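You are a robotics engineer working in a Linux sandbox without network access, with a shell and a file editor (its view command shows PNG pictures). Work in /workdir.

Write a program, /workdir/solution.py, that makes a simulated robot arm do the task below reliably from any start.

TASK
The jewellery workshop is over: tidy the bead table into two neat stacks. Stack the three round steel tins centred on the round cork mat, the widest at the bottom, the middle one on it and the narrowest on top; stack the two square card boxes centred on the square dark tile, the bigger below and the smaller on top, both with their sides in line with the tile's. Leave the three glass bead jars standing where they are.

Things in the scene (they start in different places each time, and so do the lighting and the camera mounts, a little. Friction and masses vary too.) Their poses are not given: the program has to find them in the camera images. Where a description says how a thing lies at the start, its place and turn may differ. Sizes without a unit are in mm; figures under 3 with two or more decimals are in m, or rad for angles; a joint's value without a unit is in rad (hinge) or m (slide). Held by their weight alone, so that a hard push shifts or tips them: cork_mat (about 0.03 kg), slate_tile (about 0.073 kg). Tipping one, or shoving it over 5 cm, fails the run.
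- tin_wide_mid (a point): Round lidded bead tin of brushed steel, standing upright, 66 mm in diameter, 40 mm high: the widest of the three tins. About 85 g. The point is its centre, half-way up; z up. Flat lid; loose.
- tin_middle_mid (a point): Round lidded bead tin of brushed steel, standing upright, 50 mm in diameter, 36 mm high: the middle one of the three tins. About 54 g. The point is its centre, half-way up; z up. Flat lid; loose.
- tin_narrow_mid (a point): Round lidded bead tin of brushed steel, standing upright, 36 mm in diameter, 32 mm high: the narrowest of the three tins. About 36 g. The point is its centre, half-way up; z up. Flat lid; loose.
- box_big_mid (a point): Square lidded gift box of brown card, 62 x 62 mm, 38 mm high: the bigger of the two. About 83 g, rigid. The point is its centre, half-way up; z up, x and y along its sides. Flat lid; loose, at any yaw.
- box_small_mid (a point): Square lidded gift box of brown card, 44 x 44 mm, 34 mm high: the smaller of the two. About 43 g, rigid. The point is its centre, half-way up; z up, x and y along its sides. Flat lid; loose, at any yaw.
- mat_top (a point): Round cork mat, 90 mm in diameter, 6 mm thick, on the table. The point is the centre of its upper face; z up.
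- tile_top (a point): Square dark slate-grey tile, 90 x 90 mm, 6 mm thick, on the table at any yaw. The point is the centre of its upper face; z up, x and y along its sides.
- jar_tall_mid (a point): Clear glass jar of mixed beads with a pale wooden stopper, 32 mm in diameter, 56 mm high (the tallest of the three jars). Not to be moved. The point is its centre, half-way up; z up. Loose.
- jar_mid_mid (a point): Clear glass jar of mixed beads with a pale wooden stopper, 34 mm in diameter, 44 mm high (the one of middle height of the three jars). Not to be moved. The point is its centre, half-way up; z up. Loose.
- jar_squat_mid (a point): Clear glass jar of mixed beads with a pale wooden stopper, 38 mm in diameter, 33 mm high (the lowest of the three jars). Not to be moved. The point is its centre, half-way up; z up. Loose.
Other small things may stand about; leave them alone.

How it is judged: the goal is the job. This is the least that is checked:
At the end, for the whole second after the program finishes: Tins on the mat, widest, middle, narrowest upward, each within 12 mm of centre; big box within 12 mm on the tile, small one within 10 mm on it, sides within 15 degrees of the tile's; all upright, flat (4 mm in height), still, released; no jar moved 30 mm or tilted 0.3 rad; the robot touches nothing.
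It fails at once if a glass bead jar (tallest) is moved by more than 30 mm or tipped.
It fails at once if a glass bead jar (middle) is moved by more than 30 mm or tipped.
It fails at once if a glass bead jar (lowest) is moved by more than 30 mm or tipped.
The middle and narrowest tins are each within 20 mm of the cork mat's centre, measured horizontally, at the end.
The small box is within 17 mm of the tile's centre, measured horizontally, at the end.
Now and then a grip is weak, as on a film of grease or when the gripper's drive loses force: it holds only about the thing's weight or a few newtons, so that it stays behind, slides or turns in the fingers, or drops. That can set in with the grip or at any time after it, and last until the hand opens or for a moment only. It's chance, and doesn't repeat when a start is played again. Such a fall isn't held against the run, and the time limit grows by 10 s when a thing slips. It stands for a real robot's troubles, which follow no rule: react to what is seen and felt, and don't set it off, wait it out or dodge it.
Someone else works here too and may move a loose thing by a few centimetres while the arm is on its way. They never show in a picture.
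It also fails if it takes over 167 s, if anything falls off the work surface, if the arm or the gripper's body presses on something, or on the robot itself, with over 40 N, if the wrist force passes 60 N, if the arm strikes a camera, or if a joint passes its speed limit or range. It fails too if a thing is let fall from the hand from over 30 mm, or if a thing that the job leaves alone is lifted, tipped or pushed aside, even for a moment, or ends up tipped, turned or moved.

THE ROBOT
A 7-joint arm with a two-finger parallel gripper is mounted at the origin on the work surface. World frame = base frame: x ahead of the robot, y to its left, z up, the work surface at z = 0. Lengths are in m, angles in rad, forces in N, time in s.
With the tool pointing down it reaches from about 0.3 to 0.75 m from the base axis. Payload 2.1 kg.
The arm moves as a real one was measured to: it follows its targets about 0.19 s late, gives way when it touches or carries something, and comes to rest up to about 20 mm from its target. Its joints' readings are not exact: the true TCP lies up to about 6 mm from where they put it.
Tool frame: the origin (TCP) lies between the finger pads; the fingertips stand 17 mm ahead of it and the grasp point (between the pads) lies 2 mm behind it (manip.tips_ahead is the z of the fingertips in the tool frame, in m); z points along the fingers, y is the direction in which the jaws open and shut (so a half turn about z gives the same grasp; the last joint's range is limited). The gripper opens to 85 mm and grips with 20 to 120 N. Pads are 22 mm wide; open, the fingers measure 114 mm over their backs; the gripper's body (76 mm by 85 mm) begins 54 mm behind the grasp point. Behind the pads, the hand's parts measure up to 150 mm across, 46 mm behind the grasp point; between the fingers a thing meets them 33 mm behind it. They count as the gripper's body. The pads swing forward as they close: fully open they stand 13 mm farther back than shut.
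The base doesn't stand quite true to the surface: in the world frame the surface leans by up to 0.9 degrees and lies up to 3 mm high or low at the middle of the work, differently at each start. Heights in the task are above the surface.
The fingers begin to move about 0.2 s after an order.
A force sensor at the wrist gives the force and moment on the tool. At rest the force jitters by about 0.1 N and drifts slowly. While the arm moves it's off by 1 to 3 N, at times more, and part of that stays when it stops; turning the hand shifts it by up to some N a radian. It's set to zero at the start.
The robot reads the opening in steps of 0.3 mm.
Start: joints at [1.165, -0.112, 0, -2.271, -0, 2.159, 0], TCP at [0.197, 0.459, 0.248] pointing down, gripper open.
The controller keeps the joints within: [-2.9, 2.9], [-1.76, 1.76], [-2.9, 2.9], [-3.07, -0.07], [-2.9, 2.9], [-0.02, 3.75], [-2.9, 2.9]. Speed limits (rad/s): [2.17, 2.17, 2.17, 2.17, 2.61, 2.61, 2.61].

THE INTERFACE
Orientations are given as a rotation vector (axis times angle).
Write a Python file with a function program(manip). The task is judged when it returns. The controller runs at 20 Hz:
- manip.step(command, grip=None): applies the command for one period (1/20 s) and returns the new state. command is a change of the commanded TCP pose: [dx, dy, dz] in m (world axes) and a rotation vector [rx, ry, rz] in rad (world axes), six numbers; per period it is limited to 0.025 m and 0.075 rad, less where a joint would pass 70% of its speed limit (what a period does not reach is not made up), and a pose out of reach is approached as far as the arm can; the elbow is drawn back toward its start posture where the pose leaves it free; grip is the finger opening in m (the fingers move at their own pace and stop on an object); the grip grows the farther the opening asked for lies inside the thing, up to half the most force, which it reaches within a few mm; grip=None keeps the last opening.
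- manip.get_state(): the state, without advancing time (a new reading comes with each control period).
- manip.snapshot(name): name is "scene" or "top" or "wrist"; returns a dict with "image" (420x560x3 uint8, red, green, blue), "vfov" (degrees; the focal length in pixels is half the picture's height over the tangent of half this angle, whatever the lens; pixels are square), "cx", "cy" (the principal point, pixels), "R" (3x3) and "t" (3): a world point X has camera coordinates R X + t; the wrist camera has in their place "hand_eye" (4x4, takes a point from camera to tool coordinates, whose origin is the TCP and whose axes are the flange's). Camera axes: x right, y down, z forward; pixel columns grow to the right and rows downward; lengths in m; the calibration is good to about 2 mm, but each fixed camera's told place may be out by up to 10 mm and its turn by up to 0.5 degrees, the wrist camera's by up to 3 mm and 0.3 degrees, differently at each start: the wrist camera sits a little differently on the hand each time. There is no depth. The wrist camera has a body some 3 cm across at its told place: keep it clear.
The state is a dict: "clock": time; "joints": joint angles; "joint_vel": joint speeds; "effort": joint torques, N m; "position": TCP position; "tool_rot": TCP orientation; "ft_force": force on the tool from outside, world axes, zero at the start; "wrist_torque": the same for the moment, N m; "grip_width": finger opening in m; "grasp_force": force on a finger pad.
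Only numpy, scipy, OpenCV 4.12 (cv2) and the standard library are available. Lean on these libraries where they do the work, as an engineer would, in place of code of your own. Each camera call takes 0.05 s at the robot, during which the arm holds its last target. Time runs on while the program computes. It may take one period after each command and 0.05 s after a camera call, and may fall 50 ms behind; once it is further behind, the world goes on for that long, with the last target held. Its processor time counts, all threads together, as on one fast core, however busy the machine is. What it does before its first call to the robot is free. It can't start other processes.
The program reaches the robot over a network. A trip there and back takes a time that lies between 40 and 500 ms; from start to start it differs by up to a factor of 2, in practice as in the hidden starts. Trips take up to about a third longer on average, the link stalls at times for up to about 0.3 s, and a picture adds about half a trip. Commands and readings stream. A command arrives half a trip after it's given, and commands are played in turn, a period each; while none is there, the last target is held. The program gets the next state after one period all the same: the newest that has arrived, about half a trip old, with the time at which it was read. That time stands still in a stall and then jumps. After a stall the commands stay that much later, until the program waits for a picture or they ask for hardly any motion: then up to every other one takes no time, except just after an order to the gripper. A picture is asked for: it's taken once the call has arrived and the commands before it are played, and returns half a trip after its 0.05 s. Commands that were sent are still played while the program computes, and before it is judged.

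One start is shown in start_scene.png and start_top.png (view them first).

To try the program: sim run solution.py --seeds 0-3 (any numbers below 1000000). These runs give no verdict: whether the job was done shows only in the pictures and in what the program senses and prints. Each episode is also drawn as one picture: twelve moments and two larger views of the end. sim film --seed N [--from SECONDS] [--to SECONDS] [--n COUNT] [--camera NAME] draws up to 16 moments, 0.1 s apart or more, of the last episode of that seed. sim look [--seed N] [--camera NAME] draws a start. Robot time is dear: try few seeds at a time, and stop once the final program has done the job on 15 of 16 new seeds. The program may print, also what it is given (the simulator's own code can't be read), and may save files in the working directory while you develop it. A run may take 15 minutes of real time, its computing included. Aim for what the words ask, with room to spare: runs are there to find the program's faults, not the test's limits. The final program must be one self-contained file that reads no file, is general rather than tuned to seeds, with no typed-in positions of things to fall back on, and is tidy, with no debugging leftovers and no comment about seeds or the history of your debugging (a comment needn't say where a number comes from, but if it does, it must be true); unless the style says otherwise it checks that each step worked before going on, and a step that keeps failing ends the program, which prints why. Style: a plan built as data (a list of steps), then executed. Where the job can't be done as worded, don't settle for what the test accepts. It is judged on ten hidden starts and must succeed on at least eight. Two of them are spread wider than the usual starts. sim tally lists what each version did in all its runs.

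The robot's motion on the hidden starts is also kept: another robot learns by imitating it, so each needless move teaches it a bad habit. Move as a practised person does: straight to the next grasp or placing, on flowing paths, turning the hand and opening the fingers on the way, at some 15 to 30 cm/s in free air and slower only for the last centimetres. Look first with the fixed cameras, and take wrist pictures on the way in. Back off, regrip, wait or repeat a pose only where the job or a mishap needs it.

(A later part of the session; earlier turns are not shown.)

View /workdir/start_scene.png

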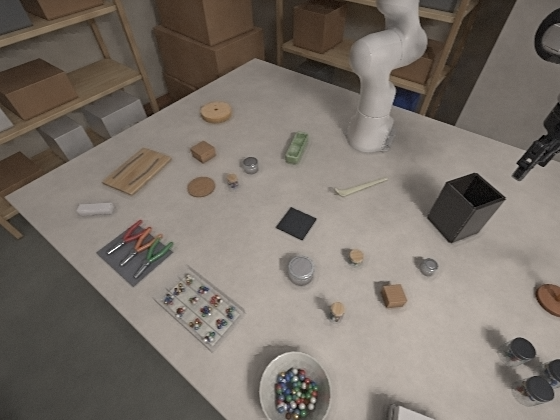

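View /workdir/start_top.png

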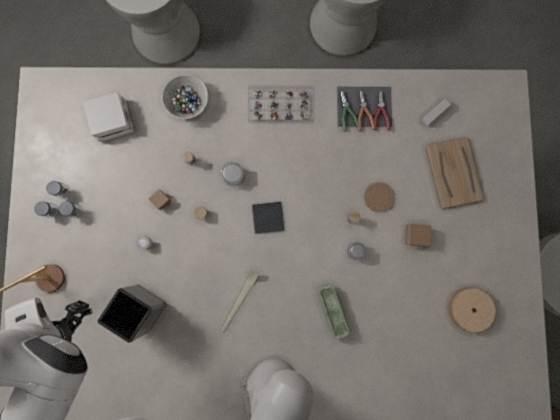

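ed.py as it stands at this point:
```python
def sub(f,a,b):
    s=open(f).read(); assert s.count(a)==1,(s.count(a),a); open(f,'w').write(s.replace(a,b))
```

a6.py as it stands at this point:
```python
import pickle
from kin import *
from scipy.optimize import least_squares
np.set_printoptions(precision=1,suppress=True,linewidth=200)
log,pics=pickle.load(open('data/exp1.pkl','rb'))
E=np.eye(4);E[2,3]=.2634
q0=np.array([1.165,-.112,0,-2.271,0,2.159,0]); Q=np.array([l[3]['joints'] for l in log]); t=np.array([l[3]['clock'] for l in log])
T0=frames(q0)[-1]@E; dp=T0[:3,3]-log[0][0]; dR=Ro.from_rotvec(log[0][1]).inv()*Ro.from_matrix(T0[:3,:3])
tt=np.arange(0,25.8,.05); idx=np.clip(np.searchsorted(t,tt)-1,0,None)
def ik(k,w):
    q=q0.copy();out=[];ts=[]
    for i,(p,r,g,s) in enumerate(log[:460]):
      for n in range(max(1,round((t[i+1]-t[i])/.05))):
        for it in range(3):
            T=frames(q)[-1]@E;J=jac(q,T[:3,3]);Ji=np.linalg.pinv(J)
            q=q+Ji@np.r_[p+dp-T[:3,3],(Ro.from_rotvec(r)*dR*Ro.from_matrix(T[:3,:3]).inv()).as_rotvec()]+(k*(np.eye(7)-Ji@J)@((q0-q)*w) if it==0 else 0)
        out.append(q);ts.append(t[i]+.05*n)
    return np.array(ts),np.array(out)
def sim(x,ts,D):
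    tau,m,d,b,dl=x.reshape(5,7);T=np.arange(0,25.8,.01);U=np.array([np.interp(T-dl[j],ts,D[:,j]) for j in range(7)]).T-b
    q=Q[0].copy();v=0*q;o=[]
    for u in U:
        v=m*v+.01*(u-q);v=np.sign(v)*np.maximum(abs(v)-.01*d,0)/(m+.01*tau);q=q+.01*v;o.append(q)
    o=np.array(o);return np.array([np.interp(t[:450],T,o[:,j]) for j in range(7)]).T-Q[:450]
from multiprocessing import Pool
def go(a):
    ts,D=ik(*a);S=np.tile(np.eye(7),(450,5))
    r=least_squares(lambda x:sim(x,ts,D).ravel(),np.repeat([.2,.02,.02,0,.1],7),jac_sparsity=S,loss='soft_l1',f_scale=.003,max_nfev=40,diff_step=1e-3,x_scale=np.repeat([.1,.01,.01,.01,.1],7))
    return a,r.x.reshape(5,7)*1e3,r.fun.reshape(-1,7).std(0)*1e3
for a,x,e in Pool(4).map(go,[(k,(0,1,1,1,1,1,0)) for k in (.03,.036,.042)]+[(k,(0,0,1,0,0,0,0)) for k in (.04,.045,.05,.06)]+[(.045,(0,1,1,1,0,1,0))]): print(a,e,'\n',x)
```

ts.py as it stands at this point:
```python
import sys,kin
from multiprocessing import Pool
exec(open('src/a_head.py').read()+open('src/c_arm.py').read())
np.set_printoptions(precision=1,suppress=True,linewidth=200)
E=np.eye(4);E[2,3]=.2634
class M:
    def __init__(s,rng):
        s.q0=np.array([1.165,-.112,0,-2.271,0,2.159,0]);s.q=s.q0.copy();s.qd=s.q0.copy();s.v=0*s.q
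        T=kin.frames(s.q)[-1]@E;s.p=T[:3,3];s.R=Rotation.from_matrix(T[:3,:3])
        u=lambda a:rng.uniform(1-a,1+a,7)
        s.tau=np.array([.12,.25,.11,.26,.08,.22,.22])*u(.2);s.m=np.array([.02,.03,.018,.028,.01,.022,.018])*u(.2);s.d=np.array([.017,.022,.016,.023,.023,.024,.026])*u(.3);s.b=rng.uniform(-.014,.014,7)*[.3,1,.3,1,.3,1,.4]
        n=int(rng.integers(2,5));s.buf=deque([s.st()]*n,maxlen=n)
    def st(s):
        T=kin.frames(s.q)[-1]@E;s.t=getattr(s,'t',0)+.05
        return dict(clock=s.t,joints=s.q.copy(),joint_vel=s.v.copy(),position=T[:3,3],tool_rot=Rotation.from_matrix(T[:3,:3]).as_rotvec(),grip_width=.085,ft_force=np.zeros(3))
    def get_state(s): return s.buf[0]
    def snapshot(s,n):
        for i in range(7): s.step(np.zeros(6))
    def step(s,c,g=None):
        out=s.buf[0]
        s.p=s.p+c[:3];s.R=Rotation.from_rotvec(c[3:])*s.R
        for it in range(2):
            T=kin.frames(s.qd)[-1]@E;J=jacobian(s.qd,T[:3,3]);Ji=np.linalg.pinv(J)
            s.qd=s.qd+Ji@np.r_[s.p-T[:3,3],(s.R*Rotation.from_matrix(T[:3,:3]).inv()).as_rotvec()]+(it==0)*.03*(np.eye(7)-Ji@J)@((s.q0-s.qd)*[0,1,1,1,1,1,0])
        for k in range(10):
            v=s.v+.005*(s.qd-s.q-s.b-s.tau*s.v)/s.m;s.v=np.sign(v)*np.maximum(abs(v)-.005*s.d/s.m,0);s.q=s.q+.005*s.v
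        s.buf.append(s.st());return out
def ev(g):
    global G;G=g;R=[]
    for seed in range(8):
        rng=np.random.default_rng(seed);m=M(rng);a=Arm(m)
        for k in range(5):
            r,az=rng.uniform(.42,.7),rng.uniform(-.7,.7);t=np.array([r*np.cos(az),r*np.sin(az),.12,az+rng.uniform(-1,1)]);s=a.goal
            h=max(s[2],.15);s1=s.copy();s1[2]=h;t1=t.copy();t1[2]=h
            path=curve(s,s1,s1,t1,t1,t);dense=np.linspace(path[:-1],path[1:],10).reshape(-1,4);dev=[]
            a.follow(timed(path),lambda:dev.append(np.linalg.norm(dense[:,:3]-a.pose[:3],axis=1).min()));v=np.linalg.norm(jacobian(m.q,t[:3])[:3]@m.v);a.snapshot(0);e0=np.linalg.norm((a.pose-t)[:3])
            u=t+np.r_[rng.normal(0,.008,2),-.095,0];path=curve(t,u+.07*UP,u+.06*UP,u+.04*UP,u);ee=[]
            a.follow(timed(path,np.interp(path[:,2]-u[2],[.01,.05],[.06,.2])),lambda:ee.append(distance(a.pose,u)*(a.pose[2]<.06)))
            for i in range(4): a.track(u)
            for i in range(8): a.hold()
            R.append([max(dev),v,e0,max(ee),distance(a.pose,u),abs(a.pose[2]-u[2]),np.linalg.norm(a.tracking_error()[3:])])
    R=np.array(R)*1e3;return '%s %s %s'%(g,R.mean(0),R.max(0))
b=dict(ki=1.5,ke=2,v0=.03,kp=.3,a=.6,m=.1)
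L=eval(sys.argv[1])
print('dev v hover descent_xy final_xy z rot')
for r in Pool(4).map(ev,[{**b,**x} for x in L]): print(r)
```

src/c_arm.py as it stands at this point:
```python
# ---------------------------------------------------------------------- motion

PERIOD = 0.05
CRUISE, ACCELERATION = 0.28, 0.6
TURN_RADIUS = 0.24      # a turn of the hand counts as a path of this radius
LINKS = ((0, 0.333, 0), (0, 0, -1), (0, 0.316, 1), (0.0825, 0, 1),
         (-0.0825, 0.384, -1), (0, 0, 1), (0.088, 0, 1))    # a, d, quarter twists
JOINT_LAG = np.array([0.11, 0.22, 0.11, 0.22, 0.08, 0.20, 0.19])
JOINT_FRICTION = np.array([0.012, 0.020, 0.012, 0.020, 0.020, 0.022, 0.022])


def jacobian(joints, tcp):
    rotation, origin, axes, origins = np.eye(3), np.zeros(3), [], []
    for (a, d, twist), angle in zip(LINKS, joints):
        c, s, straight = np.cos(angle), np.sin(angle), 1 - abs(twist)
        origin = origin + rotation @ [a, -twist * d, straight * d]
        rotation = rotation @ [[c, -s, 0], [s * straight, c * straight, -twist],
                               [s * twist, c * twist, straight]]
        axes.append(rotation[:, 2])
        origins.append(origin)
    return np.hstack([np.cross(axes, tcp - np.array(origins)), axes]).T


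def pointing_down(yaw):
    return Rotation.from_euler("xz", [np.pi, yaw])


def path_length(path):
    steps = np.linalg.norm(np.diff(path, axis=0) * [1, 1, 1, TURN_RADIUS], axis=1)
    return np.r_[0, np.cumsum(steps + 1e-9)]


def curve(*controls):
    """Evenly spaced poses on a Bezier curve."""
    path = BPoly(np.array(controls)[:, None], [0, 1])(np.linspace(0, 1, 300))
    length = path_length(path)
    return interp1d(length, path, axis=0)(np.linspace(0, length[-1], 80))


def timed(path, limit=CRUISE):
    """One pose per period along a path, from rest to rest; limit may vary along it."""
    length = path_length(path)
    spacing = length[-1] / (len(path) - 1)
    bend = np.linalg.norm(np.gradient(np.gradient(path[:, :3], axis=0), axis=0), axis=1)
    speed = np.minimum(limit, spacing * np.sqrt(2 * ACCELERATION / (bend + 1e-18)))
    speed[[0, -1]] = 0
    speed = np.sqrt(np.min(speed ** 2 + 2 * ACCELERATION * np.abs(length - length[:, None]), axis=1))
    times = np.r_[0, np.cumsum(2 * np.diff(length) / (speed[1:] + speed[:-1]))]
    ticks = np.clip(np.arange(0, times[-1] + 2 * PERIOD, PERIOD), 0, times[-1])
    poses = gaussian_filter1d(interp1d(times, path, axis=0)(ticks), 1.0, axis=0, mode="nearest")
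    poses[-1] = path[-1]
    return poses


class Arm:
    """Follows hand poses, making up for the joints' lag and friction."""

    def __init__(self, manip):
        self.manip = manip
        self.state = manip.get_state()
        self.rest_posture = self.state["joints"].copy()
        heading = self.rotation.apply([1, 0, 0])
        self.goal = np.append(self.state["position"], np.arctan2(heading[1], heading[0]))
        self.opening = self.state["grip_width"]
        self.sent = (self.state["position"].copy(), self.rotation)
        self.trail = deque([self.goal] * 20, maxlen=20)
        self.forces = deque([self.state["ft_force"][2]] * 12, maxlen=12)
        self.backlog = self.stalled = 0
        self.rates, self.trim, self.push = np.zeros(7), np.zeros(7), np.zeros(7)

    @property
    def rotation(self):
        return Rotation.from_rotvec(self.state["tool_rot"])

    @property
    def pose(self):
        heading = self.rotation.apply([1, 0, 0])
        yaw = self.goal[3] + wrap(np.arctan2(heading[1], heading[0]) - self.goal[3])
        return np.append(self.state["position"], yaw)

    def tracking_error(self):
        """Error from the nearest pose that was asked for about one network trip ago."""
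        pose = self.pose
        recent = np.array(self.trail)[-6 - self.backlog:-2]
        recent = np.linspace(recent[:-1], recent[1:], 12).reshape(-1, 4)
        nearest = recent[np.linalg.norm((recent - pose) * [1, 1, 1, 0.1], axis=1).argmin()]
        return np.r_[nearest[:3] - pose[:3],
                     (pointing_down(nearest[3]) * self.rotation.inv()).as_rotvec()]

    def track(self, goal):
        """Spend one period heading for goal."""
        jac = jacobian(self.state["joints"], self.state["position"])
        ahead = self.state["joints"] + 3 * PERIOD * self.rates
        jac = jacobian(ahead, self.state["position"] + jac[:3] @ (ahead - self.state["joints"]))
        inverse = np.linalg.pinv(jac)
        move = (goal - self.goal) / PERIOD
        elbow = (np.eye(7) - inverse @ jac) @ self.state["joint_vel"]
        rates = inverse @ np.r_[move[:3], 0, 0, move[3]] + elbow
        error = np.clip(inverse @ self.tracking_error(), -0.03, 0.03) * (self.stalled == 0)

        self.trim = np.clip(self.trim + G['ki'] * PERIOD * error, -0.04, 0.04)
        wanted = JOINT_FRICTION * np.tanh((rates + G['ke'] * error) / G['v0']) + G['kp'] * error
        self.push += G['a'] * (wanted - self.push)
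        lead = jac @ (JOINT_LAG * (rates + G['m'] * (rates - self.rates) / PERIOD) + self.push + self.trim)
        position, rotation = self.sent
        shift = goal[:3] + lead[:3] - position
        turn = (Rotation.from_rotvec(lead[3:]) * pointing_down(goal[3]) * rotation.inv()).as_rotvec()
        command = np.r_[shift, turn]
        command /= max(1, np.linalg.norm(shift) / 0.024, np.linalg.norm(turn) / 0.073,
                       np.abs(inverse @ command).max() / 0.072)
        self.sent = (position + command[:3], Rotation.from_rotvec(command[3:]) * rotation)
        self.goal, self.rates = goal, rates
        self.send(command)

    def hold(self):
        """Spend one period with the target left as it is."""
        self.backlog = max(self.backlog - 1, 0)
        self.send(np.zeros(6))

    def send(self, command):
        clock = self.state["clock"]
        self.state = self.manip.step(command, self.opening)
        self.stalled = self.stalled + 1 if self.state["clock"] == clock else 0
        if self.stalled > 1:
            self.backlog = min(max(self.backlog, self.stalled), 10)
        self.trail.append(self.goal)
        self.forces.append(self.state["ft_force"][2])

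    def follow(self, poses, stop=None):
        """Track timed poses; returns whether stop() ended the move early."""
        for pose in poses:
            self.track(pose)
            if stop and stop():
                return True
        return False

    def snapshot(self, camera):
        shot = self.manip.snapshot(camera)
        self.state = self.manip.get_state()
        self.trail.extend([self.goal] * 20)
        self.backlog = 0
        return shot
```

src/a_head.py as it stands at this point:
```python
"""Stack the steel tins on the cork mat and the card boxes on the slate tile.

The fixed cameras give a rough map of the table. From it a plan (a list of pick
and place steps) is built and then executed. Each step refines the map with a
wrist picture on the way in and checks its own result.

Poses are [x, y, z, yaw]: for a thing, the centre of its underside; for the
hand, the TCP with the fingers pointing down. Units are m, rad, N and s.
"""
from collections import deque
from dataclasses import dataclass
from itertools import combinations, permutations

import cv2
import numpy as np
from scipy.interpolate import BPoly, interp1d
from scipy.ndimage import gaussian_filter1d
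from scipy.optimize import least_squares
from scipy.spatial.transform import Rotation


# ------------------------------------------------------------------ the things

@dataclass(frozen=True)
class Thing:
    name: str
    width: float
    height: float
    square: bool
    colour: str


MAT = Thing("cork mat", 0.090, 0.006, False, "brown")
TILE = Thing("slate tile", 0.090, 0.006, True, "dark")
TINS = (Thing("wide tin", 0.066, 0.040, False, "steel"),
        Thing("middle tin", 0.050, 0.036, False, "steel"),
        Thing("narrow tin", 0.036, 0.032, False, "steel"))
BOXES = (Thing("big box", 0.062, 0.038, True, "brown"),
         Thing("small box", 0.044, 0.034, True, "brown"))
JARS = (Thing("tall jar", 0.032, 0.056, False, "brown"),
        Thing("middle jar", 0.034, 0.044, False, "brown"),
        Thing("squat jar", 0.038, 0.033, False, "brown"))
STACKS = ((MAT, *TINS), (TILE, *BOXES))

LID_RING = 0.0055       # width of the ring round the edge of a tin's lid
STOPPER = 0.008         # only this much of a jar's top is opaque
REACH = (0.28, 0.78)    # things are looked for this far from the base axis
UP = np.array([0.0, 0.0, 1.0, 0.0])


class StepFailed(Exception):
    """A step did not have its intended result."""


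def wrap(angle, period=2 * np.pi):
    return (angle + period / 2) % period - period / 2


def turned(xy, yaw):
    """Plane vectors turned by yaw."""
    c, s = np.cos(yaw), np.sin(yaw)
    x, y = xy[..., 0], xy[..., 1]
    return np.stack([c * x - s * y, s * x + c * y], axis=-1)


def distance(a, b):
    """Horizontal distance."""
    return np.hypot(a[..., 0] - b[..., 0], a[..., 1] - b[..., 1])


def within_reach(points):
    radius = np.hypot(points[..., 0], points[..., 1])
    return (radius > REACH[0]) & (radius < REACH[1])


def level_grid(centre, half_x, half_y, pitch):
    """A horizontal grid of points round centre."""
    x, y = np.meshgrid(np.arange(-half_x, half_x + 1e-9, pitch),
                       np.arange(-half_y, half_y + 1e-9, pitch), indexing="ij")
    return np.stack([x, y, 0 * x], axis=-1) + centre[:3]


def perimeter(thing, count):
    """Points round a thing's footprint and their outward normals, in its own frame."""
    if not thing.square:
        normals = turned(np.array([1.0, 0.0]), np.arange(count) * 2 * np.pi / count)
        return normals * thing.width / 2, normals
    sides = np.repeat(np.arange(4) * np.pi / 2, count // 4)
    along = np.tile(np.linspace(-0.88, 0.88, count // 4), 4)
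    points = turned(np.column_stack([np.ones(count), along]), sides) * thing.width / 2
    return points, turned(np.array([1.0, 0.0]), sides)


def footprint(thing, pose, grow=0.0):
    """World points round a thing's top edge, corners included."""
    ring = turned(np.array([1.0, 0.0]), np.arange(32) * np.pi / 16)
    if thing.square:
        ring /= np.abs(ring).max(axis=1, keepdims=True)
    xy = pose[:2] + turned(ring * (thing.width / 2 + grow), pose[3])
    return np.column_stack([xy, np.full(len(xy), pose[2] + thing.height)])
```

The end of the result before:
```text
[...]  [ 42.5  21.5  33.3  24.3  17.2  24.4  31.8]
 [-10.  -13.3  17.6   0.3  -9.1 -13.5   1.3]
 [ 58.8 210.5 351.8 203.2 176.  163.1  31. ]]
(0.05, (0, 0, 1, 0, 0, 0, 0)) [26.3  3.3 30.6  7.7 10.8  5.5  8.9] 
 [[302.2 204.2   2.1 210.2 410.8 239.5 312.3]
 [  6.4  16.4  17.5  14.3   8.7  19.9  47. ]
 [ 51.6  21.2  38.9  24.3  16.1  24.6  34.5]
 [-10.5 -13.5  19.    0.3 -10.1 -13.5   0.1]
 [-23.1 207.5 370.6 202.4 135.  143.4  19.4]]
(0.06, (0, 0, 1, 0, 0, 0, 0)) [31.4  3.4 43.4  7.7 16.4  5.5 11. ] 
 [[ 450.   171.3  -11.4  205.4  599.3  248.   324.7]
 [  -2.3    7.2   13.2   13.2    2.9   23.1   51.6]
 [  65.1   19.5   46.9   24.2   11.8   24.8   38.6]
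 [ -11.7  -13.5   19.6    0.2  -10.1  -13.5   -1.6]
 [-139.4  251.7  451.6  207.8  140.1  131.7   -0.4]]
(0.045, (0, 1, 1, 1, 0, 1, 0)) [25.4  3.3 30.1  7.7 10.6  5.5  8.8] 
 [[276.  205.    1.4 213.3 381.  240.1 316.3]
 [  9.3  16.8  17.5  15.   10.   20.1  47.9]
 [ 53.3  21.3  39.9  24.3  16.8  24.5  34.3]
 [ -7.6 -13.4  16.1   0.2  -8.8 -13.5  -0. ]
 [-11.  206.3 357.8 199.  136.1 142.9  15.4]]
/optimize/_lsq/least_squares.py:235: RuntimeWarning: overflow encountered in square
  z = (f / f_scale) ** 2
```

```bash
cd /workdir; sed -i 's/if it==0 else 0/if it==0 and n==0 else 0/; s/(.03,.036,.042)/(.02,.025,.03)/; s/(.04,.045,.05,.06)/(.025,.03,.035,.04)/; s/(.045,(0,1,1,1,0,1,0))/(.03,(0,1,1,1,0,1,0))/' a6.py; OPENBLAS_NUM_THREADS=1 python3 a6.py; python3 -c "
import pickle,numpy as np
np.set_printoptions(precision=1,suppress=True,linewidth=200)
log,pics=pickle.load(open('data/exp1.pkl','rb'))
for i in list(range(192,216))+list(range(380,420,3)): print(i,log[i][3]['clock'],log[i][3]['joints']*1e3,log[i][3]['joint_vel']*1e3)"
```

```text
(0.02, (0, 1, 1, 1, 1, 1, 0)) [43.6  5.3 36.7  7.5 16.8  5.4 10.5] 
 [[  16.3  197.7  277.9  211.  1040.9  198.2  144.1]
 [  22.5   17.1  222.5   14.7   -5.8   10.6    2.8]
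 [  13.    22.3   34.5   24.4   11.5   23.3   29.8]
 [  14.8  -11.8  -25.6    0.4   13.9  -13.3  -14.7]
 [ 145.8  204.2 -472.9  200.7 -592.1  193.1  233.7]]
(0.025, (0, 1, 1, 1, 1, 1, 0)) [23.8  4.1 20.5  7.5  6.9  5.4  6.8] 
 [[  67.8  215.7  345.7  203.6  290.5  204.9  163.6]
 [  24.1   23.1  200.9   13.2  227.4   11.9    6.2]
 [  12.9   23.1   24.2   24.3   29.2   23.7   26.5]
 [   4.1  -12.5   -8.7    0.4   -0.6  -13.3  -10.1]
 [ 156.6  180.7 -363.2  208.8 -481.3  184.7  209.5]]
(0.03, (0, 1, 1, 1, 1, 1, 0)) [8.8 3.6 7.3 7.6 3.8 5.4 5.3] 
 [[ 271.7  223.7  294.7  207.8  311.3  170.5  243.4]
 [  68.4   25.   102.4   14.   126.7    5.    23.3]
 [  18.1   23.1   19.2   24.3   23.    23.8   27.3]
 [  -4.9  -13.     0.9    0.3   -2.1  -13.4   -5.7]
 [ -42.2  172.6 -124.6  204.5 -224.4  221.7  118.8]]
(0.025, (0, 0, 1, 0, 0, 0, 0)) [45.5  5.1 38.6  7.5 16.7  5.3 10.7] 
 [[  18.7  197.2  237.8  203.8 1013.8  187.8  157. ]
 [  21.4   17.7  272.2   13.3   -5.3    8.9    4.9]
 [  16.9   22.5   46.1   24.4   10.1   23.4   28.9]
 [   9.5  -11.9  -13.4    0.4   14.1  -13.3  -13.1]
 [ 117.3  202.5 -512.9  208.4 -566.3  203.7  220.9]]
(0.03, (0, 0, 1, 0, 0, 0, 0)) [28.7  4.1 25.9  7.5  7.5  5.4  7.5] 
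 [[  70.6  226.2  321.   205.6   55.   152.2  116.8]
 [  25.1   27.5  248.4   13.6  102.8    2.3    0.1]
 [  13.8   23.8   35.3   24.4   42.7   23.6   25.5]
 [  -1.3  -12.6   -0.9    0.4   -2.1  -13.4   -9.2]
 [ 124.8  162.  -433.8  206.6 -327.3  241.1  259.1]]
(0.035, (0, 0, 1, 0, 0, 0, 0)) [15.6  3.6 14.7  7.6  4.2  5.4  5.8] 
 [[ 122.9  228.9  334.3  204.2  301.4  180.   210.8]
 [  29.3   28.   167.3   13.2  177.7    6.8   15.5]
 [  15.    23.7   24.6   24.3   28.9   23.8   25. ]
 [  -9.1  -13.     6.4    0.3   -4.8  -13.4   -5.8]
 [ 105.9  160.8 -263.4  208.3 -377.7  211.6  158.3]]
(0.04, (0, 0, 1, 0, 0, 0, 0)) [6.5 3.4 6.  7.6 2.4 5.4 5.2] 
 [[ 252.2  224.6  258.3  204.4  307.3  197.7  258.1]
 [  45.1   24.9   76.3   13.2   88.4   10.1   27.8]
 [  18.4   22.9   19.1   24.3   21.3   24.    26.2]
 [ -14.   -13.1   12.1    0.3   -5.7  -13.4   -2.2]
 [  -2.8  172.2  -34.7  208.2 -124.3  192.1  101. ]]
(0.03, (0, 1, 1, 1, 0, 1, 0)) [20.9  3.9 18.6  7.5  5.8  5.4  6.3] 
 [[  76.6  222.4  335.4  206.2  166.3  151.7  164.8]
 [  25.4   25.7  189.5   13.7  136.     1.9    6.6]
 [  14.3   23.4   26.    24.3   34.9   23.6   25.4]
 [  -2.8  -12.7   -0.8    0.3   -2.4  -13.4   -8.1]
 [ 146.3  170.  -328.4  206.1 -344.9  241.8  208. ]]
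192 10.8417 [ -217.    196.8  -374.5 -2273.8   100.3  2452.9   432.6] [-279.2   24.1   -0.3   71.9   38.9    1.9  122. ]
193 10.875 [ -225.8   197.8  -374.5 -2271.3   101.5  2452.9   436.6] [-249.4   33.3    0.4   77.1   33.2    0.9  115.7]
194 10.9333 [ -238.9   200.1  -374.5 -2266.8   102.9  2453.    443. ] [-197.3   45.6   -3.2   76.    18.1   -1.3  101.1]
195 11.2833 [ -280.8   213.5  -357.1 -2250.7   103.6  2453.    465.8] [-40.   15.2  57.   12.7  -0.5  -0.5  38.5]
196 11.325 [ -282.    214.1  -355.2 -2250.3   103.6  2453.    467.2] [-20.3  12.6  39.4   7.2   1.1  -1.3  29.5]
197 11.3833 [ -282.7   214.5  -353.5 -2249.9   103.6  2453.    468.7] [-4.6  4.8 21.   2.8 -0.9 -1.3 21.2]
198 11.4333 [ -282.8   214.7  -352.6 -2249.7   103.6  2453.    469.6] [ 0.2  1.6 10.5  3.2  1.7  2.2 14.5]
199 11.4833 [ -283.    214.8  -351.9 -2249.6   103.6  2453.    470.2] [-14.1  -2.   22.8   0.8   0.    0.2  13.1]
200 11.5083 [ -283.5   214.8  -351.1 -2249.5   103.6  2452.9   470.6] [-28.1  -1.1  40.8   2.1  -0.1  -0.8  14.8]
201 11.5833 [ -287.5   214.8  -346.6 -2249.3   103.6  2453.    471.4] [-71.2  -0.8  73.3   4.   -0.5  -1.9  10.7]
202 11.6333 [ -291.5   214.8  -342.4 -2249.    103.6  2453.    471.9] [-91.1   0.6  90.1   4.3   0.4   0.   10.7]
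203 11.675 [ -295.4   214.8  -338.5 -2248.8   103.6  2452.9   472.3] [-97.7   0.6  96.7   4.5  -1.2  -0.7   7.4]
204 11.7333 [ -301.4   214.8  -332.6 -2248.6   103.6  2453.    472.8] [-107.2    0.6  102.1    7.1    1.5   -0.1    7.8]
205 11.7833 [ -306.9   214.8  -327.3 -2248.4   103.6  2452.9   473.2] [-112.7   -0.7  107.     2.6    0.4    0.     8.8]
206 11.825 [ -311.4   214.8  -322.8 -2248.1   103.6  2453.    473.5] [-110.1   -0.   106.4    6.1    0.3    0.7    7.2]
207 11.8833 [ -317.8   214.8  -316.5 -2247.9   103.6  2452.9   473.9] [-109.2   -0.3  105.3    6.8    1.9    0.5    7.1]
208 11.9083 [ -320.6   214.8  -313.8 -2247.7   103.6  2452.9   474.1] [-107.8   -0.5  106.5    3.1   -0.6    0.7    7.8]
209 11.9667 [ -326.8   214.8  -307.6 -2247.5   103.6  2453.    474.6] [-104.4   -1.7  106.2    5.    -1.3   -2.1    8.9]
210 12.025 [ -332.9   214.8  -301.5 -2247.2   103.6  2453.    475.1] [-105.9    0.1  104.     1.7    1.2   -5.3   10.3]
211 12.3667 [ -363.7   214.8  -270.6 -2245.9   103.6  2453.    477.8] [-42.5   0.1  42.9   1.3   0.7   1.8   1. ]
212 12.4083 [ -365.2   214.8  -269.2 -2245.8   103.6  2453.    477.8] [-28.9   4.2  26.4   2.5  -0.2   0.   -0.5]
213 12.4583 [ -366.4   214.8  -268.1 -2245.7   103.6  2453.    477.8] [-17.7   1.1  15.9  -0.2   2.3   0.8  -2.5]
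214 12.5083 [ -367.    214.8  -267.5 -2245.7   103.6  2453.    477.9] [-8.6 -0.7  7.  -1.4  0.4  1.1  1.1]
215 12.5667 [ -367.6   214.8  -266.9 -2245.6   103.6  2453.    477.9] [-17.5   0.4  20.6   2.7  -2.9   0.4   3.5]
380 22.0083 [   88.7    50.8   -83.1 -2543.1    -1.   2577.5   -18.6] [-8.2  2.8  0.2  0.1 -3.6  2.3  6.5]
383 22.15 [   87.5    50.8   -83.1 -2543.1    -1.   2577.6   -18.4] [-8.9 -0.4  1.8  1.1 -3.5  0.7  1.1]
386 22.3083 [   86.2    50.8   -83.1 -2543.1    -1.   2577.6   -18.4] [-7.5  1.  -0.9  1.3 -2.1  0.6  2.5]
389 22.4583 [   85.2    50.8   -83.1 -2543.1    -1.   2577.6   -18.4] [-5.9  3.2 -0.5 -2.8 -0.1  0.8  0.8]
392 22.6083 [   84.2    50.8   -82.9 -2543.1    -1.   2577.6   -18.4] [-9.2  2.   9.2 -0.9  0.2 -3.6 -3.2]
395 22.7417 [   82.2    50.8   -81.3 -2543.1    -1.   2577.6   -18.4] [-16.9  -0.3  17.   -1.6   1.4   2.7   0.7]
398 22.9 [   79.4    50.8   -78.4 -2543.1    -1.   2577.6   -18.4] [-16.8   1.4  20.1   2.8   0.1   0.1   1.1]
401 23.05 [   76.7    50.8   -75.7 -2543.1    -1.   2577.6   -18.4] [-18.4   0.1  16.4  -2.6  -1.1  -1.6  -0.4]
404 23.2083 [   74.     50.8   -73.  -2543.1    -1.   2577.6   -18.4] [-18.5   1.4  16.6  -1.6   0.8  -1.    2.4]
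407 23.3583 [   71.5    50.8   -70.5 -2543.1    -1.   2577.6   -18.4] [-16.8  -0.1  16.6  -1.4   0.1  -1.2   0.4]
410 23.4917 [   69.4    50.8   -68.4 -2543.4    -1.   2578.2   -18.4] [-14.3   0.4  16.6  -6.2   0.2  16.9  -2. ]
413 23.65 [   67.     50.8   -66.1 -2547.8    -1.   2585.6   -18.4] [-16.8   1.2  16.7 -55.8  -1.5  84.8  -0. ]
416 23.8083 [   64.6    54.8   -63.7 -2559.8    -1.   2607.4   -18.4] [-15.4  81.6  15.7 -79.4  -0.9 190.4  -0. ]
419 23.95 [   62.5    75.7   -61.3 -2568.5    -1.   2639.8   -18.4] [-14.7 206.   19.7 -42.   -2.2 254.   -0.2]
/workdir/a6.py:23: RuntimeWarning: overflow encountered in divide
  v=m*v+.01*(u-q);v=np.sign(v)*np.maximum(abs(v)-.01*d,0)/(m+.01*tau);q=q+.01*v;o.append(q)
/workdir/a6.py:23: RuntimeWarning: overflow encountered in divide
  v=m*v+.01*(u-q);v=np.sign(v)*np.maximum(abs(v)-.01*d,0)/(m+.01*tau);q=q+.01*v;o.append(q)
/workdir/a6.py:23: RuntimeWarning: invalid value encountered in add
  v=m*v+.01*(u-q);v=np.sign(v)*np.maximum(abs(v)-.01*d,0)/(m+.01*tau);q=q+.01*v;o.append(q)
/workdir/a6.py:23: RuntimeWarning: invalid value encountered in add
  v=m*v+.01*(u-q);v=np.sign(v)*np.maximum(abs(v)-.01*d,0)/(m+.01*tau);q=q+.01*v;o.append(q)
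scipy/optimize/_lsq/least_squares.py:235: RuntimeWarning: overflow encountered in square
  z = (f / f_scale) ** 2
scipy/optimize/_lsq/least_squares.py:235: RuntimeWarning: overflow encountered in square
  z = (f / f_scale) ** 2
```

```bash
cd /workdir; python3 - <<'E'
from ed import sub
f='src/c_arm.py'
s=open(f).read()
a=s.index('def jacobian');b=s.index('def pointing_down')
s=s[:a]+'''def kinematics(joints):
    """TCP position, tool rotation and Jacobian."""
    rotation, origin, axes, origins = np.eye(3), np.zeros(3), [], []
    for (a, d, twist), angle in zip(LINKS, joints):
        c, s, straight = np.cos(angle), np.sin(angle), 1 - abs(twist)
        origin = origin + rotation @ [a, -twist * d, straight * d]
        rotation = rotation @ [[c, -s, 0], [s * straight, c * straight, -twist],
                               [s * twist, c * twist, straight]]
        axes.append(rotation[:, 2])
        origins.append(origin)
    tcp = origin + WRIST_TO_TCP * axes[-1]
    jacobian = np.hstack([np.cross(axes, tcp - np.array(origins)), axes]).T
    return tcp, Rotation.from_matrix(rotation), jacobian


def twist(position, rotation, new_position, new_rotation):
    return np.r_[new_position - position, (new_rotation * rotation.inv()).as_rotvec()]


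'''.replace('(a, d, twist)','(a, d, tilt)').replace('abs(twist)','abs(tilt)').replace('-twist','-tilt').replace('* twist','* tilt')+s[b:]
s=s.replace("JOINT_LAG = ","WRIST_TO_TCP = 0.2634\nJOINT_LAG = ",1)
a=s.index('        jac = jacobian(self.state["joints"]');b=s.index('    def hold')
s=s[:a]+'''        joints = self.joints
        for first in (True, False):
            *tool, jacobian = kinematics(joints)
            inverse = np.linalg.pinv(jacobian)
            joints = joints + inverse @ twist(*tool, goal[:3], pointing_down(goal[3]))
            if first:
                # The elbow's swing is the controller's choice: keep up with it.
                swing = self.state["joint_vel"] + G['kn'] * (self.state["joints"] - self.past[-4])
                joints += PERIOD * (swing - inverse @ jacobian @ swing)
        rates = (joints - self.joints) / PERIOD
        error = np.clip(inverse @ self.tracking_error(), -0.03, 0.03) * (self.stalled == 0)
        calm = 1 / (1 + (np.linalg.norm(jacobian[:3] @ rates) / G['vc']) ** 2)

        self.trim = np.clip(self.trim + G['ki'] * calm * PERIOD * error, -0.04, 0.04)
        wanted = (JOINT_FRICTION * G['f'] * np.tanh((rates + G['ke'] * error) / G['v0']) + G['kp'] * error
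                  + JOINT_INERTIA * G['m'] * (rates - self.rates) / PERIOD)
        self.push += G['a'] * (wanted - self.push)
        command = twist(*self.sent, *kinematics(joints + G['l'] * JOINT_LAG * rates + self.push + self.trim)[:2])
        command /= max(1, np.linalg.norm(command[:3]) / 0.024, np.linalg.norm(command[3:]) / 0.073,
                       np.abs(inverse @ command).max() / 0.072)
        self.sent = (self.sent[0] + command[:3], Rotation.from_rotvec(command[3:]) * self.sent[1])
        self.goal, self.joints, self.rates = goal, joints, rates
        self.send(command)

'''+s[b:]
s=s.replace('self.rest_posture = self.state["joints"].copy()','self.joints = self.state["joints"].copy()\n        self.past = deque([self.joints] * 4, maxlen=4)')
s=s.replace("        self.trail.append(self.goal)\n","        self.trail.append(self.goal)\n        self.past.append(self.joints)\n")
s=s.replace("JOINT_LAG = np.array([0.11, 0.22, 0.11, 0.22, 0.08, 0.20, 0.19])","JOINT_LAG = np.array([0.13, 0.23, 0.13, 0.23, 0.08, 0.21, 0.21])\nJOINT_INERTIA = np.array([0.020, 0.025, 0.018, 0.020, 0.010, 0.015, 0.018])")
s=s.replace("[0.012, 0.020, 0.012, 0.020, 0.020, 0.022, 0.022]","[0.017, 0.023, 0.017, 0.024, 0.022, 0.024, 0.026]")
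a=s.index("    ticks = np.clip(");b=s.index("    poses[-1] = path[-1]")
s=s[:a]+'''    ticks = np.clip(np.arange(-PERIOD, times[-1] + (1 + 2 * G['s']) * PERIOD, PERIOD), 0, times[-1])
    travelled = CubicHermiteSpline(times, length, speed)(ticks)
    poses = CubicSpline(length, path)(gaussian_filter1d(travelled, G['s'], mode="nearest"))
'''+s[b:]
open(f,'w').write(s)
sub('src/a_head.py','BPoly, interp1d','BPoly, CubicHermiteSpline, CubicSpline')
sub(f,'interp1d(length, path, axis=0)','CubicSpline(length, path)')
s=open('ts.py').read().replace('jacobian(s.qd,T[:3,3])','kinematics(s.qd)[2]').replace('jacobian(m.q,t[:3])','kinematics(m.q)[2]')
s=s.replace("rng.uniform(1-a,1+a,7)","rng.uniform(1-a*G['u'],1+a*G['u'],7)").replace("np.array([.12,.25,.11,.26,.08,.22,.22])","JOINT_LAG").replace("np.array([.02,.03,.018,.028,.01,.022,.018])","JOINT_INERTIA").replace("np.array([.017,.022,.016,.023,.023,.024,.026])","JOINT_FRICTION")
s=s.replace("(it==0)*.03*","(it==0 and g is not None)*.041*").replace("[0,1,1,1,1,1,0]","[0,0,1,0,0,0,0]").replace("b=dict(ki=1.5,ke=2,v0=.03,kp=.3,a=.6,m=.1)","b=dict(ki=1,ke=2,v0=.02,kp=.3,a=.8,m=1,u=.7,f=1,l=1,s=1.5,kn=1,vc=.15)").replace("(g,R.mean","({k:v for k,v in g.items() if b[k]!=v},R.mean")
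open('ts.py','w').write(s)
E
time OPENBLAS_NUM_THREADS=1 python3 ts.py "[dict(u=0),{},dict(ki=.4),dict(ki=2),dict(ke=0),dict(ke=1),dict(ke=4),dict(v0=.01,ke=1),dict(v0=.01),dict(v0=.04),dict(kp=0),dict(kp=.7),dict(a=1),dict(a=.5),dict(m=.6),dict(f=.8),dict(s=2.5),dict(kn=0),dict(kn=3),dict(vc=1)]"
```

```text
dev v hover descent_xy final_xy z rot
{'u': 0} [10.6 18.1  4.   4.5  2.8  1.9  7.3] [20.1 77.7  9.2  9.8  5.6  3.8 15.6]
{} [12.2 20.3  4.4  5.5  3.1  2.   8.2] [22.1 54.2  8.8 11.3  5.9  4.4 14.9]
{'ki': 0.4} [12.  17.8  4.2  5.5  3.2  2.3  8.1] [21.3 52.4  7.  10.8  6.3  5.7 16.8]
{'ki': 2} [12.9 26.1  5.1  6.1  3.5  1.9  8.6] [23.6 64.  13.5 14.8  8.6  5.  18.5]
{'ke': 0} [13.   8.1  5.4  6.2  4.2  2.7 10.6] [23.7 26.2 16.1 11.4  8.   6.4 19. ]
{'ke': 1} [12.6 15.   4.6  5.9  3.2  2.2  8.7] [23.  47.3  8.9 11.4  6.9  4.7 16.2]
{'ke': 4} [12.  27.8  4.7  5.8  3.1  1.4  7.6] [21.7 77.1 15.1 11.9  9.2  4.1 19.4]
{'ke': 1, 'v0': 0.01} [11.6 17.8  4.3  5.3  2.8  1.7  7.3] [20.5 54.   9.3 10.9  5.3  3.9 19.5]
{'v0': 0.01} [11.3 23.4  4.4  5.3  3.2  1.4  7.3] [19.4 68.4 10.3  9.7  9.9  3.6 22.3]
{'v0': 0.04} [13.4 16.6  4.9  6.4  4.1  2.6 10.5] [26.2 50.8  9.1 11.9  7.5  5.8 17.7]
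{'kp': 0} [12.9 15.   4.   5.9  3.5  2.4  8.3] [23.6 39.9  7.7 11.2  6.9  5.1 15.4]
{'kp': 0.7} [11.6 28.5  5.7  6.1  3.3  1.9  8.3] [21.3 88.1 18.  12.8 10.8  4.5 24.4]
{'a': 1} [11.3 18.4  4.2  5.4  3.1  2.   8.3] [21.2 47.6  9.3 10.7  6.4  4.4 19.4]
{'a': 0.5} [15.  28.1  5.1  6.6  3.5  2.   9.1] [26.8 68.6 12.  12.3  7.   4.7 20.1]
{'m': 0.6} [14.1 34.9  5.8  6.   3.5  2.6  8.9] [23.  76.3 14.  10.8  6.9  6.6 18.7]
{'f': 0.8} [11.6 12.3  3.9  5.8  3.7  1.8  9.1] [22.4 39.3  7.8 10.9  6.7  4.5 16.9]
{'s': 2.5} [11.5 19.8  4.4  5.7  3.4  1.8  8.4] [23.  69.6 10.8 10.4  6.4  3.7 17.3]
{'kn': 0} [12.7 20.5  4.3  5.7  3.   2.1  8.7] [22.8 52.9  8.6 11.4  6.9  4.6 38.2]
{'kn': 3} [12.6 20.6  4.3  5.6  3.1  2.   7.7] [22.3 57.3  8.7 11.1  7.8  4.3 17.6]
{'vc': 1} [12.  23.1  4.8  6.3  3.3  2.2  8.7] [20.9 58.2 11.5 13.   7.1  6.1 18.5]

real	0m35.702s
user	1m50.845s
sys	0m0.268s
```

```bash
cd /workdir; cat > ts2.py <<'E'
src=open('ts.py').read();exec(src[:src.index('L=eval')])
G={**b,'u':0,'ki':0,'kp':0,'ke':0,'a':1,'v0':.01}
m=M(np.random.default_rng(1));m.b*=0;a=Arm(m)
def pr():
    T=kinematics(m.q)[0];print((T-a.goal[:3]/2-a.trail[-2][:3]/2)*1e3,(m.v-a.rates)*1e3,a.rates*1e3)
s=a.goal;t=np.array([.55,0,.12,.5]);t1=t.copy();t1[2]=s[2]
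a.follow(timed(curve(s,s,s,t1,t1,t)),pr);a.snapshot(0);print()
u=t+[.005,.005,-.095,0];path=curve(t,u+.07*UP,u+.06*UP,u+.04*UP,u)
a.follow(timed(path,np.interp(path[:,2]-u[2],[.01,.05],[.06,.2])),pr)
E
python3 ts2.py
```

```text
[-0.1  0.1  0. ] [ 4.1  7.   4.4  7.9  0.6 -0.9  2.5] [-4.1 -7.  -4.4 -7.9 -0.6  0.9 -2.5]
[-0.4  0.3 -0. ] [ 9.5  3.8  8.9  2.2  1.4 -2.1  5.8] [ -9.5 -16.2 -10.1 -18.2  -1.4   2.1  -5.8]
[-0.6  0.2 -0.1] [ 4.1 -4.8 -0.5 -8.   3.2 -4.6  7.1] [-21.7 -36.7 -23.  -41.4  -3.2   4.6 -13.1]
[-0.6 -0.3 -0.2] [ -4.7 -13.8  -9.6 -18.    6.1  -8.3  -1.3] [-39.8 -66.8 -42.2 -75.1  -6.1   8.3 -24.1]
[-0.2 -1.1 -0.3] [-15.2 -21.9 -15.9 -26.5  10.3  -8.7  -8.7] [ -62.  -102.8  -65.9 -115.2  -10.3   12.4  -37.5]
[ 0.4 -2.1 -0.4] [-25.7 -28.2 -19.4 -32.4   7.8  -2.9 -13.9] [ -86.5 -140.5  -91.9 -156.7  -15.6   16.3  -52.4]
[ 1.4 -3.3 -0.5] [-35.5 -32.3 -20.  -35.4  -1.    2.4 -17.3] [-111.6 -177.3 -119.7 -196.5  -22.6   19.4  -67.8]
[ 2.5 -4.6 -0.5] [-44.8 -34.2 -17.6 -35.9  -7.9   5.4 -19.8] [-136.4 -211.7 -149.6 -232.8  -31.5   21.5  -83.6]
[ 3.8 -6.  -0.5] [-49.8 -34.1 -16.4 -34.2 -12.7   6.2 -20.8] [-164.6 -242.6 -177.6 -264.2  -41.9   22.5 -100.2]
[ 5.  -7.4 -0.4] [-51.  -31.9 -16.  -30.3 -15.4   5.4 -20.8] [-195.2 -267.9 -202.8 -288.6  -53.7   22.  -117.1]
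[ 6.2 -8.8 -0.4] [-49.8 -27.5 -14.7 -24.1 -15.5   3.3 -20. ] [-224.7 -284.7 -224.7 -302.9  -66.2   20.3 -133.1]
[  7.1 -10.   -0.4] [-47.  -20.6 -10.9 -15.6 -12.8  -0.2 -18.7] [-249.4 -290.2 -241.5 -304.7  -78.4   17.4 -146.5]
[  7.9 -11.1  -0.3] [-42.8 -11.9  -4.8  -5.7  -8.2  -5.6 -16.7] [-268.  -284.5 -251.9 -294.6  -88.8   13.9 -156.7]
[  8.3 -12.   -0.3] [-37.7  -2.8   2.7   3.8  -2.6 -10.4 -14.5] [-281.5 -270.7 -257.2 -276.4  -97.    10.4 -164.2]
[  8.5 -12.6  -0.3] [-32.4   5.6  10.3  11.6   2.7  -7.4 -12.5] [-292.  -252.7 -259.5 -254.5 -103.5    7.4 -170.3]
[  8.5 -12.9  -0.3] [-27.2  12.4  16.5  17.4   6.7  -5.1 -10.9] [-301.4 -232.7 -260.3 -231.2 -108.4    5.1 -176.2]
[  8.4 -13.   -0.3] [-22.3  17.8  20.5  21.2   9.1  -3.4  -9.8] [-310.7 -211.6 -260.1 -207.5 -112.     3.4 -182.3]
[  8.2 -12.9  -0.3] [-17.7  21.7  22.4  23.5   9.9  -2.5  -8.8] [-320.1 -189.6 -259.2 -183.6 -114.1    2.5 -188.7]
[  8.  -12.8  -0.3] [-13.7  24.5  22.3  24.8   9.5  -2.2  -8.1] [-329.2 -166.8 -257.6 -159.7 -114.9    2.2 -195.3]
[  7.8 -12.6  -0.3] [-10.5  26.4  21.   25.4   8.7  -2.6  -7.5] [-337.6 -143.1 -255.8 -135.7 -114.3    2.6 -202.2]
[  7.6 -12.5  -0.3] [-8.  27.5 19.  25.4  8.1 -3.6 -7.1] [-345.1 -118.8 -254.  -111.6 -112.6    3.6 -209. ]
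[  7.4 -12.4  -0.4] [-6.4 28.2 16.8 25.2  7.9 -5.2 -6.7] [-351.3  -93.7 -252.4  -87.5 -109.7    5.2 -215.7]
[  7.2 -12.3  -0.4] [-5.5 28.6 14.9 24.8  8.3 -7.4 -6.4] [-356.2  -68.1 -251.   -63.5 -105.7    7.4 -222.3]
[  7.1 -12.3  -0.5] [-5.2 28.7 13.5 24.3  9.2 -7.6 -6.1] [-359.8  -42.  -249.8  -39.4 -100.5   10.  -228.7]
[  7.  -12.3  -0.5] [-5.  15.4 12.4 15.4 10.  -0.6 -5.7] [-362.3  -15.4 -248.5  -15.4  -94.1   13.  -235. ]
[  6.8 -12.4  -0.6] [-2.6 13.8  9.3  4.8  6.9  6.9 -3.6] [-363.8   11.5 -247.1    8.4  -86.5   16.3 -241.1]
[  6.7 -12.4  -0.7] [-1.6 20.5  8.2 14.6  5.8 12.3 -2.4] [-364.4   38.7 -245.5   32.1  -77.7   19.9 -247. ]
[  6.7 -12.3  -0.7] [-2.1 25.3  9.  20.7  6.9 14.9 -1.8] [-364.2   66.  -243.5   55.7  -67.5   23.7 -252.8]
[  6.9 -12.3  -0.7] [-3.6 28.3 11.3 24.   9.3 15.4 -1.7] [-363.4   93.5 -241.2   79.   -56.    27.7 -258.5]
[  7.1 -12.2  -0.6] [-6.1 29.9 14.9 25.3 12.4 14.4 -1.9] [-361.5  120.9 -238.9  102.   -43.5   31.7 -264. ]
[  7.3 -12.1  -0.6] [-11.8  30.7  21.9  25.4  16.9  12.8  -2.5] [-356.3  148.1 -238.9  124.8  -30.6   35.6 -268.7]
[  7.5 -12.   -0.6] [-15.3  30.7  26.5  24.7  15.8  10.8  -2.5] [-352.7  175.4 -236.5  147.2  -15.8   39.5 -273.8]
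[  7.7 -12.   -0.6] [-11.5  29.7  23.3  23.7  -0.9   8.5  -1.2] [-350.6  202.7 -231.9  169.3    0.9   43.5 -279.4]
[  7.9 -12.1  -0.7] [-4.2 28.3 16.4 22.5  0.3  6.4  0.5] [-349.5  230.  -225.6  190.9   19.1   47.3 -285.3]
[  8.  -12.1  -0.8] [ 0.3 26.9 12.9 21.2  7.5  4.9  1.5] [-349.4  257.2 -217.8  212.    38.6   51.1 -291.3]
[  8.1 -12.1  -0.9] [ 1.7 25.6 12.5 19.9 13.6  3.8  2.2] [-349.8  284.3 -209.   232.7   59.2   54.8 -297.3]
[  8.1 -12.1  -1. ] [-0.4 24.3 15.8 18.7 17.6  3.   2.6] [-349.5  311.1 -200.5  252.7   80.4   58.4 -303. ]
[  8.1 -12.   -1.1] [-12.   23.1  29.2  17.5  20.1   2.5   2.9] [-341.6  337.1 -199.1  272.2  100.3   61.9 -306.9]
[  8.1 -11.9  -1.2] [-25.3  22.   43.6  16.3  19.1   2.2   3.5] [-333.8  363.2 -197.3  290.8  121.2   65.6 -311. ]
[  8.1 -11.7  -1.4] [-35.2  20.8  53.9  15.1  14.8   2.1   4.7] [-330.7  389.7 -190.6  308.5  144.2   70.  -316. ]
[  8.1 -11.7  -1.6] [-42.5  19.6  61.1  13.9   8.5   2.4   6.4] [-331.3  416.6 -180.2  324.9  168.7   75.2 -321.5]
[  8.1 -11.6  -1.8] [-47.1  18.4  65.2  12.5   1.3   3.1   8.5] [-335.3  444.1 -166.1  339.8  194.1   81.8 -327.1]
[  8.1 -11.6  -2.1] [-49.4  17.2  67.2  10.8  -6.1   4.4  11.1] [-342.   472.1 -148.9  352.4  220.2   90.6 -332.5]
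[  8.1 -11.6  -2.4] [-50.1  16.1  67.9   8.6 -13.4   6.5  14.2] [-350.5  501.  -129.   362.   246.6  103.  -337.4]
[  8.1 -11.6  -2.9] [-49.5  15.   67.9   5.6 -20.4  10.   17.8] [-360.2  531.1 -106.4  366.8  273.1  120.9 -341.5]
[  8.  -11.6  -3.5] [-48.1  14.1  67.8   1.1 -27.5  15.4  22. ] [-369.8  562.3  -80.6  364.   299.6  147.6 -344.6]
[  7.9 -11.8  -4.4] [-45.5  13.1  50.1  -6.1 -34.8  23.8  26.8] [-377.6  593.9  -50.1  348.   325.4  188.  -345.7]
[  7.7 -12.7  -5.4] [-37.7  11.4  11.8 -17.9 -40.3  36.2  32. ] [-380.2  621.6  -11.8  309.7  348.2  248.  -342.2]
[  7.2 -13.5  -6.7] [  1.8   4.   -4.9 -32.9 -33.   40.5  33.6] [-371.3  634.    38.   237.3  361.3  330.  -328.7]
[  6.3 -13.2  -8.2] [ 39.9  -3.4  -5.8 -58.  -17.4  58.5  34.7] [-345.4  612.3   98.9  130.8  352.7  418.3 -297.8]
[  5.5 -11.9  -9.3] [ 73.9 -19.4  -5.5 -23.6 -11.2  57.8  38.5] [-307.1  549.5  158.8   21.9  316.5  474.9 -249.8]
[ 5.2 -9.6 -9.4] [ 91.7 -37.1  -0.4 -35.9 -26.9  34.3  43.6] [-263.7  468.3  193.8  -49.2  266.8  477.8 -199.5]
[ 4.5 -7.  -9.3] [ 86.7 -51.7  12.2 -48.5 -45.2   8.5  47.5] [-221.6  392.2  198.6  -76.6  219.9  440.  -158.3]
[ 3.5 -4.4 -9. ] [ 68.6 -60.7  24.4 -45.2 -63.9 -15.9  48.9] [-186.2  326.1  186.4  -77.   179.1  382.4 -125.9]
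[ 2.5 -2.1 -8.4] [ 53.8 -64.6  23.2 -35.5 -67.1 -35.   45.3] [-167.2  265.6  176.9  -65.3  139.   317.6  -96.4]
[ 1.7 -0.3 -7.5] [ 42.6 -65.4  13.2 -24.5 -58.7 -48.2  39.3] [-157.8  207.3  169.7  -50.2   98.1  251.1  -67.4]
[ 1.   1.  -6.4] [ 35.8 -64.3  -2.2 -14.8 -43.1 -56.1  32.5] [-154.1  149.8  164.6  -35.5   56.6  185.6  -38.6]
[ 0.6  1.7 -5.1] [ 34.1 -61.4 -20.6  -6.3 -17.2 -59.2  11.4] [-152.4   95.2  160.1  -22.9   17.2  124.3  -11.4]
[ 0.4  2.1 -3.7] [ 61.3 -48.4 -66.3   4.8  16.1 -58.5  -5.8] [-151.6   48.4  156.4  -13.1  -16.1   72.6   11.6]
[ 0.3  2.  -2.7] [ 79.8 -15.2 -96.3   6.7  37.2 -35.9  -6.8] [-150.9   15.2  153.6   -6.7  -39.2   35.9   27.5]
[ 0.3  1.5 -2.4] [  89.7    3.  -111.4    3.2   47.5  -15.5   -8.7] [-150.3   -3.   151.8   -3.2  -51.4   15.5   35.9]
[ 0.3  1.  -2.2] [  90.4    2.9 -112.3    1.8   47.3   -7.1  -10.5] [-149.2  -10.1  150.1   -1.8  -55.7    7.1   38.9]
[ 0.4  0.5 -2. ] [ 78.9   1.8 -97.1   1.3  36.1  -4.5 -10.4] [-141.7  -11.3  142.5   -1.3  -53.9    4.5   37.6]

[ 0.7 -0.4 -0.9] [ 65.9  -6.6 -57.   -1.2  -4.9 -11.5 -15.7] [-68.9   6.6  71.4   1.2 -19.8  11.5  15.7]
[ 0.6 -0.2 -0.8] [ 37.4  -4.3 -27.   -3.6   8.2  -9.3 -10.6] [-62.4  23.1  67.8   3.6  -9.   24.   10.6]
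[ 0.4  0.2 -1. ] [-22.9   1.9  37.1  -8.9 -15.3   2.6   0.9] [-47.3  60.3  59.    8.9  15.3  52.1  -0.9]
[ 0.3  0.6 -1.5] [-78.2  11.3  94.   -5.6 -47.2  16.8  15.6] [-35.6 114.2  56.5  16.6  47.2  94.1 -15.6]
[ 0.3  0.8 -2.3] [-113.2   22.2  127.     0.1  -81.7   29.9   28.1] [-33.3 178.6  64.8  25.3  81.7 145.6 -31.3]
[ 0.4  0.9 -3.3] [-120.5   32.8  128.9    3.9  -93.4   39.7   30.9] [-49.8 245.   91.2  32.8 111.1 202.4 -44.9]
[ 0.5  0.9 -4.5] [-111.1   40.7  112.5    4.8  -82.6   46.1   29.1] [-75.2 307.  123.3  35.3 135.6 260.9 -59.5]
[ 0.5  0.8 -5.8] [-71.1  45.2  64.    2.6 -25.1  46.9  13. ] [-131.3  353.3  180.1   28.8  139.6  317.4  -66.7]
[ 0.4  0.7 -7.1] [-24.2  43.2  10.1  -4.2  33.8  41.2  -3.7] [-187.4  377.4  230.6   16.2  128.9  359.6  -69.5]
[ 0.   0.5 -8.3] [ 20.1  34.6 -38.   -8.1  73.2  27.1 -14.9] [-227.3  377.3  263.1    8.1  105.9  373.5  -63.5]
[-0.4  0.3 -9. ] [ 56.5  21.1 -74.6  -8.5  85.    6.8 -18.9] [-244.3  355.3  273.5    8.5   75.1  356.3  -48.2]
[-0.9  0.  -9.3] [ 81.1   5.4 -96.5  -8.   70.7 -13.3 -16.8] [-239.1  318.2  262.6   12.6   44.8  318.2  -29.9]
[-1.3 -0.2 -9.1] [  93.6   -9.3 -104.8   -3.3   39.4  -28.3   -8. ] [-217.4  275.8  236.1   16.2   22.   273.   -15.3]
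[-1.5 -0.6 -8.6] [ 105.6  -19.8 -112.3    0.6   -7.2  -37.4    5.4] [-189.9  235.3  204.6   18.1    7.2  230.    -5.4]
[-1.6 -0.9 -7.8] [ 124.4  -25.4 -127.     3.2    1.8  -41.6   -0.7] [-163.2  200.1  174.7   18.6   -1.8  193.1    0.7]
[-1.5 -1.1 -6.8] [ 139.9  -27.  -138.4    4.2    7.5  -41.2   -4.6] [-141.   171.6  150.2   18.3   -7.5  163.8    4.6]
[-1.4 -1.5 -5.9] [ 124.2  -25.8 -131.7    4.2   11.4  -37.6   -7.3] [-124.2  149.9  131.7   17.8  -11.4  141.7    7.3]
[-1.2 -2.  -5. ] [ 111.1  -23.3 -117.2    3.4   14.5  -32.6   -9.4] [-111.1  132.4  117.2   17.   -14.5  124.2    9.4]
[-1.1 -2.4 -4.2] [  98.1  -21.6 -102.8    1.3   17.6  -28.9  -11.7] [-98.1 112.7 102.8  15.4 -17.6 105.3  11.7]
[-1.1 -2.5 -3.5] [ 52.6 -24.7 -46.9  -4.1   1.9 -25.2  -0.9] [-58.8  87.2  63.   12.8  -1.9  78.6   0.9]
[-1.2 -2.1 -3. ] [ -9.7 -29.6  21.9  -8.6  -9.3 -22.2   6.7] [-23.8  56.   27.1   8.6   9.3  48.4  -6.7]
[-1.3 -1.5 -2.4] [-38.2 -27.6  52.8  -4.3  -5.9 -21.3   4.2] [-9.9 27.6 11.6  4.3  5.9 23.5 -4.2]
[-1.4 -0.9 -2.1] [-44.6 -10.1  56.4  -1.6  -2.8  -8.5   2. ] [-2.8 10.1  3.5  1.6  2.8  8.5 -2. ]
[-1.4 -0.4 -2.1] [-42.5  -2.7  48.4  -0.5  -1.8  -2.1   1.3] [ 0.5  2.7 -0.3  0.5  1.8  2.1 -1.3]
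[-1.5 -0.2 -2.2] [-28.2  -0.   28.3   0.1   4.9  -0.9  -3.4] [-6.2  0.   5.9 -0.1 -4.9  0.9  3.4]
```

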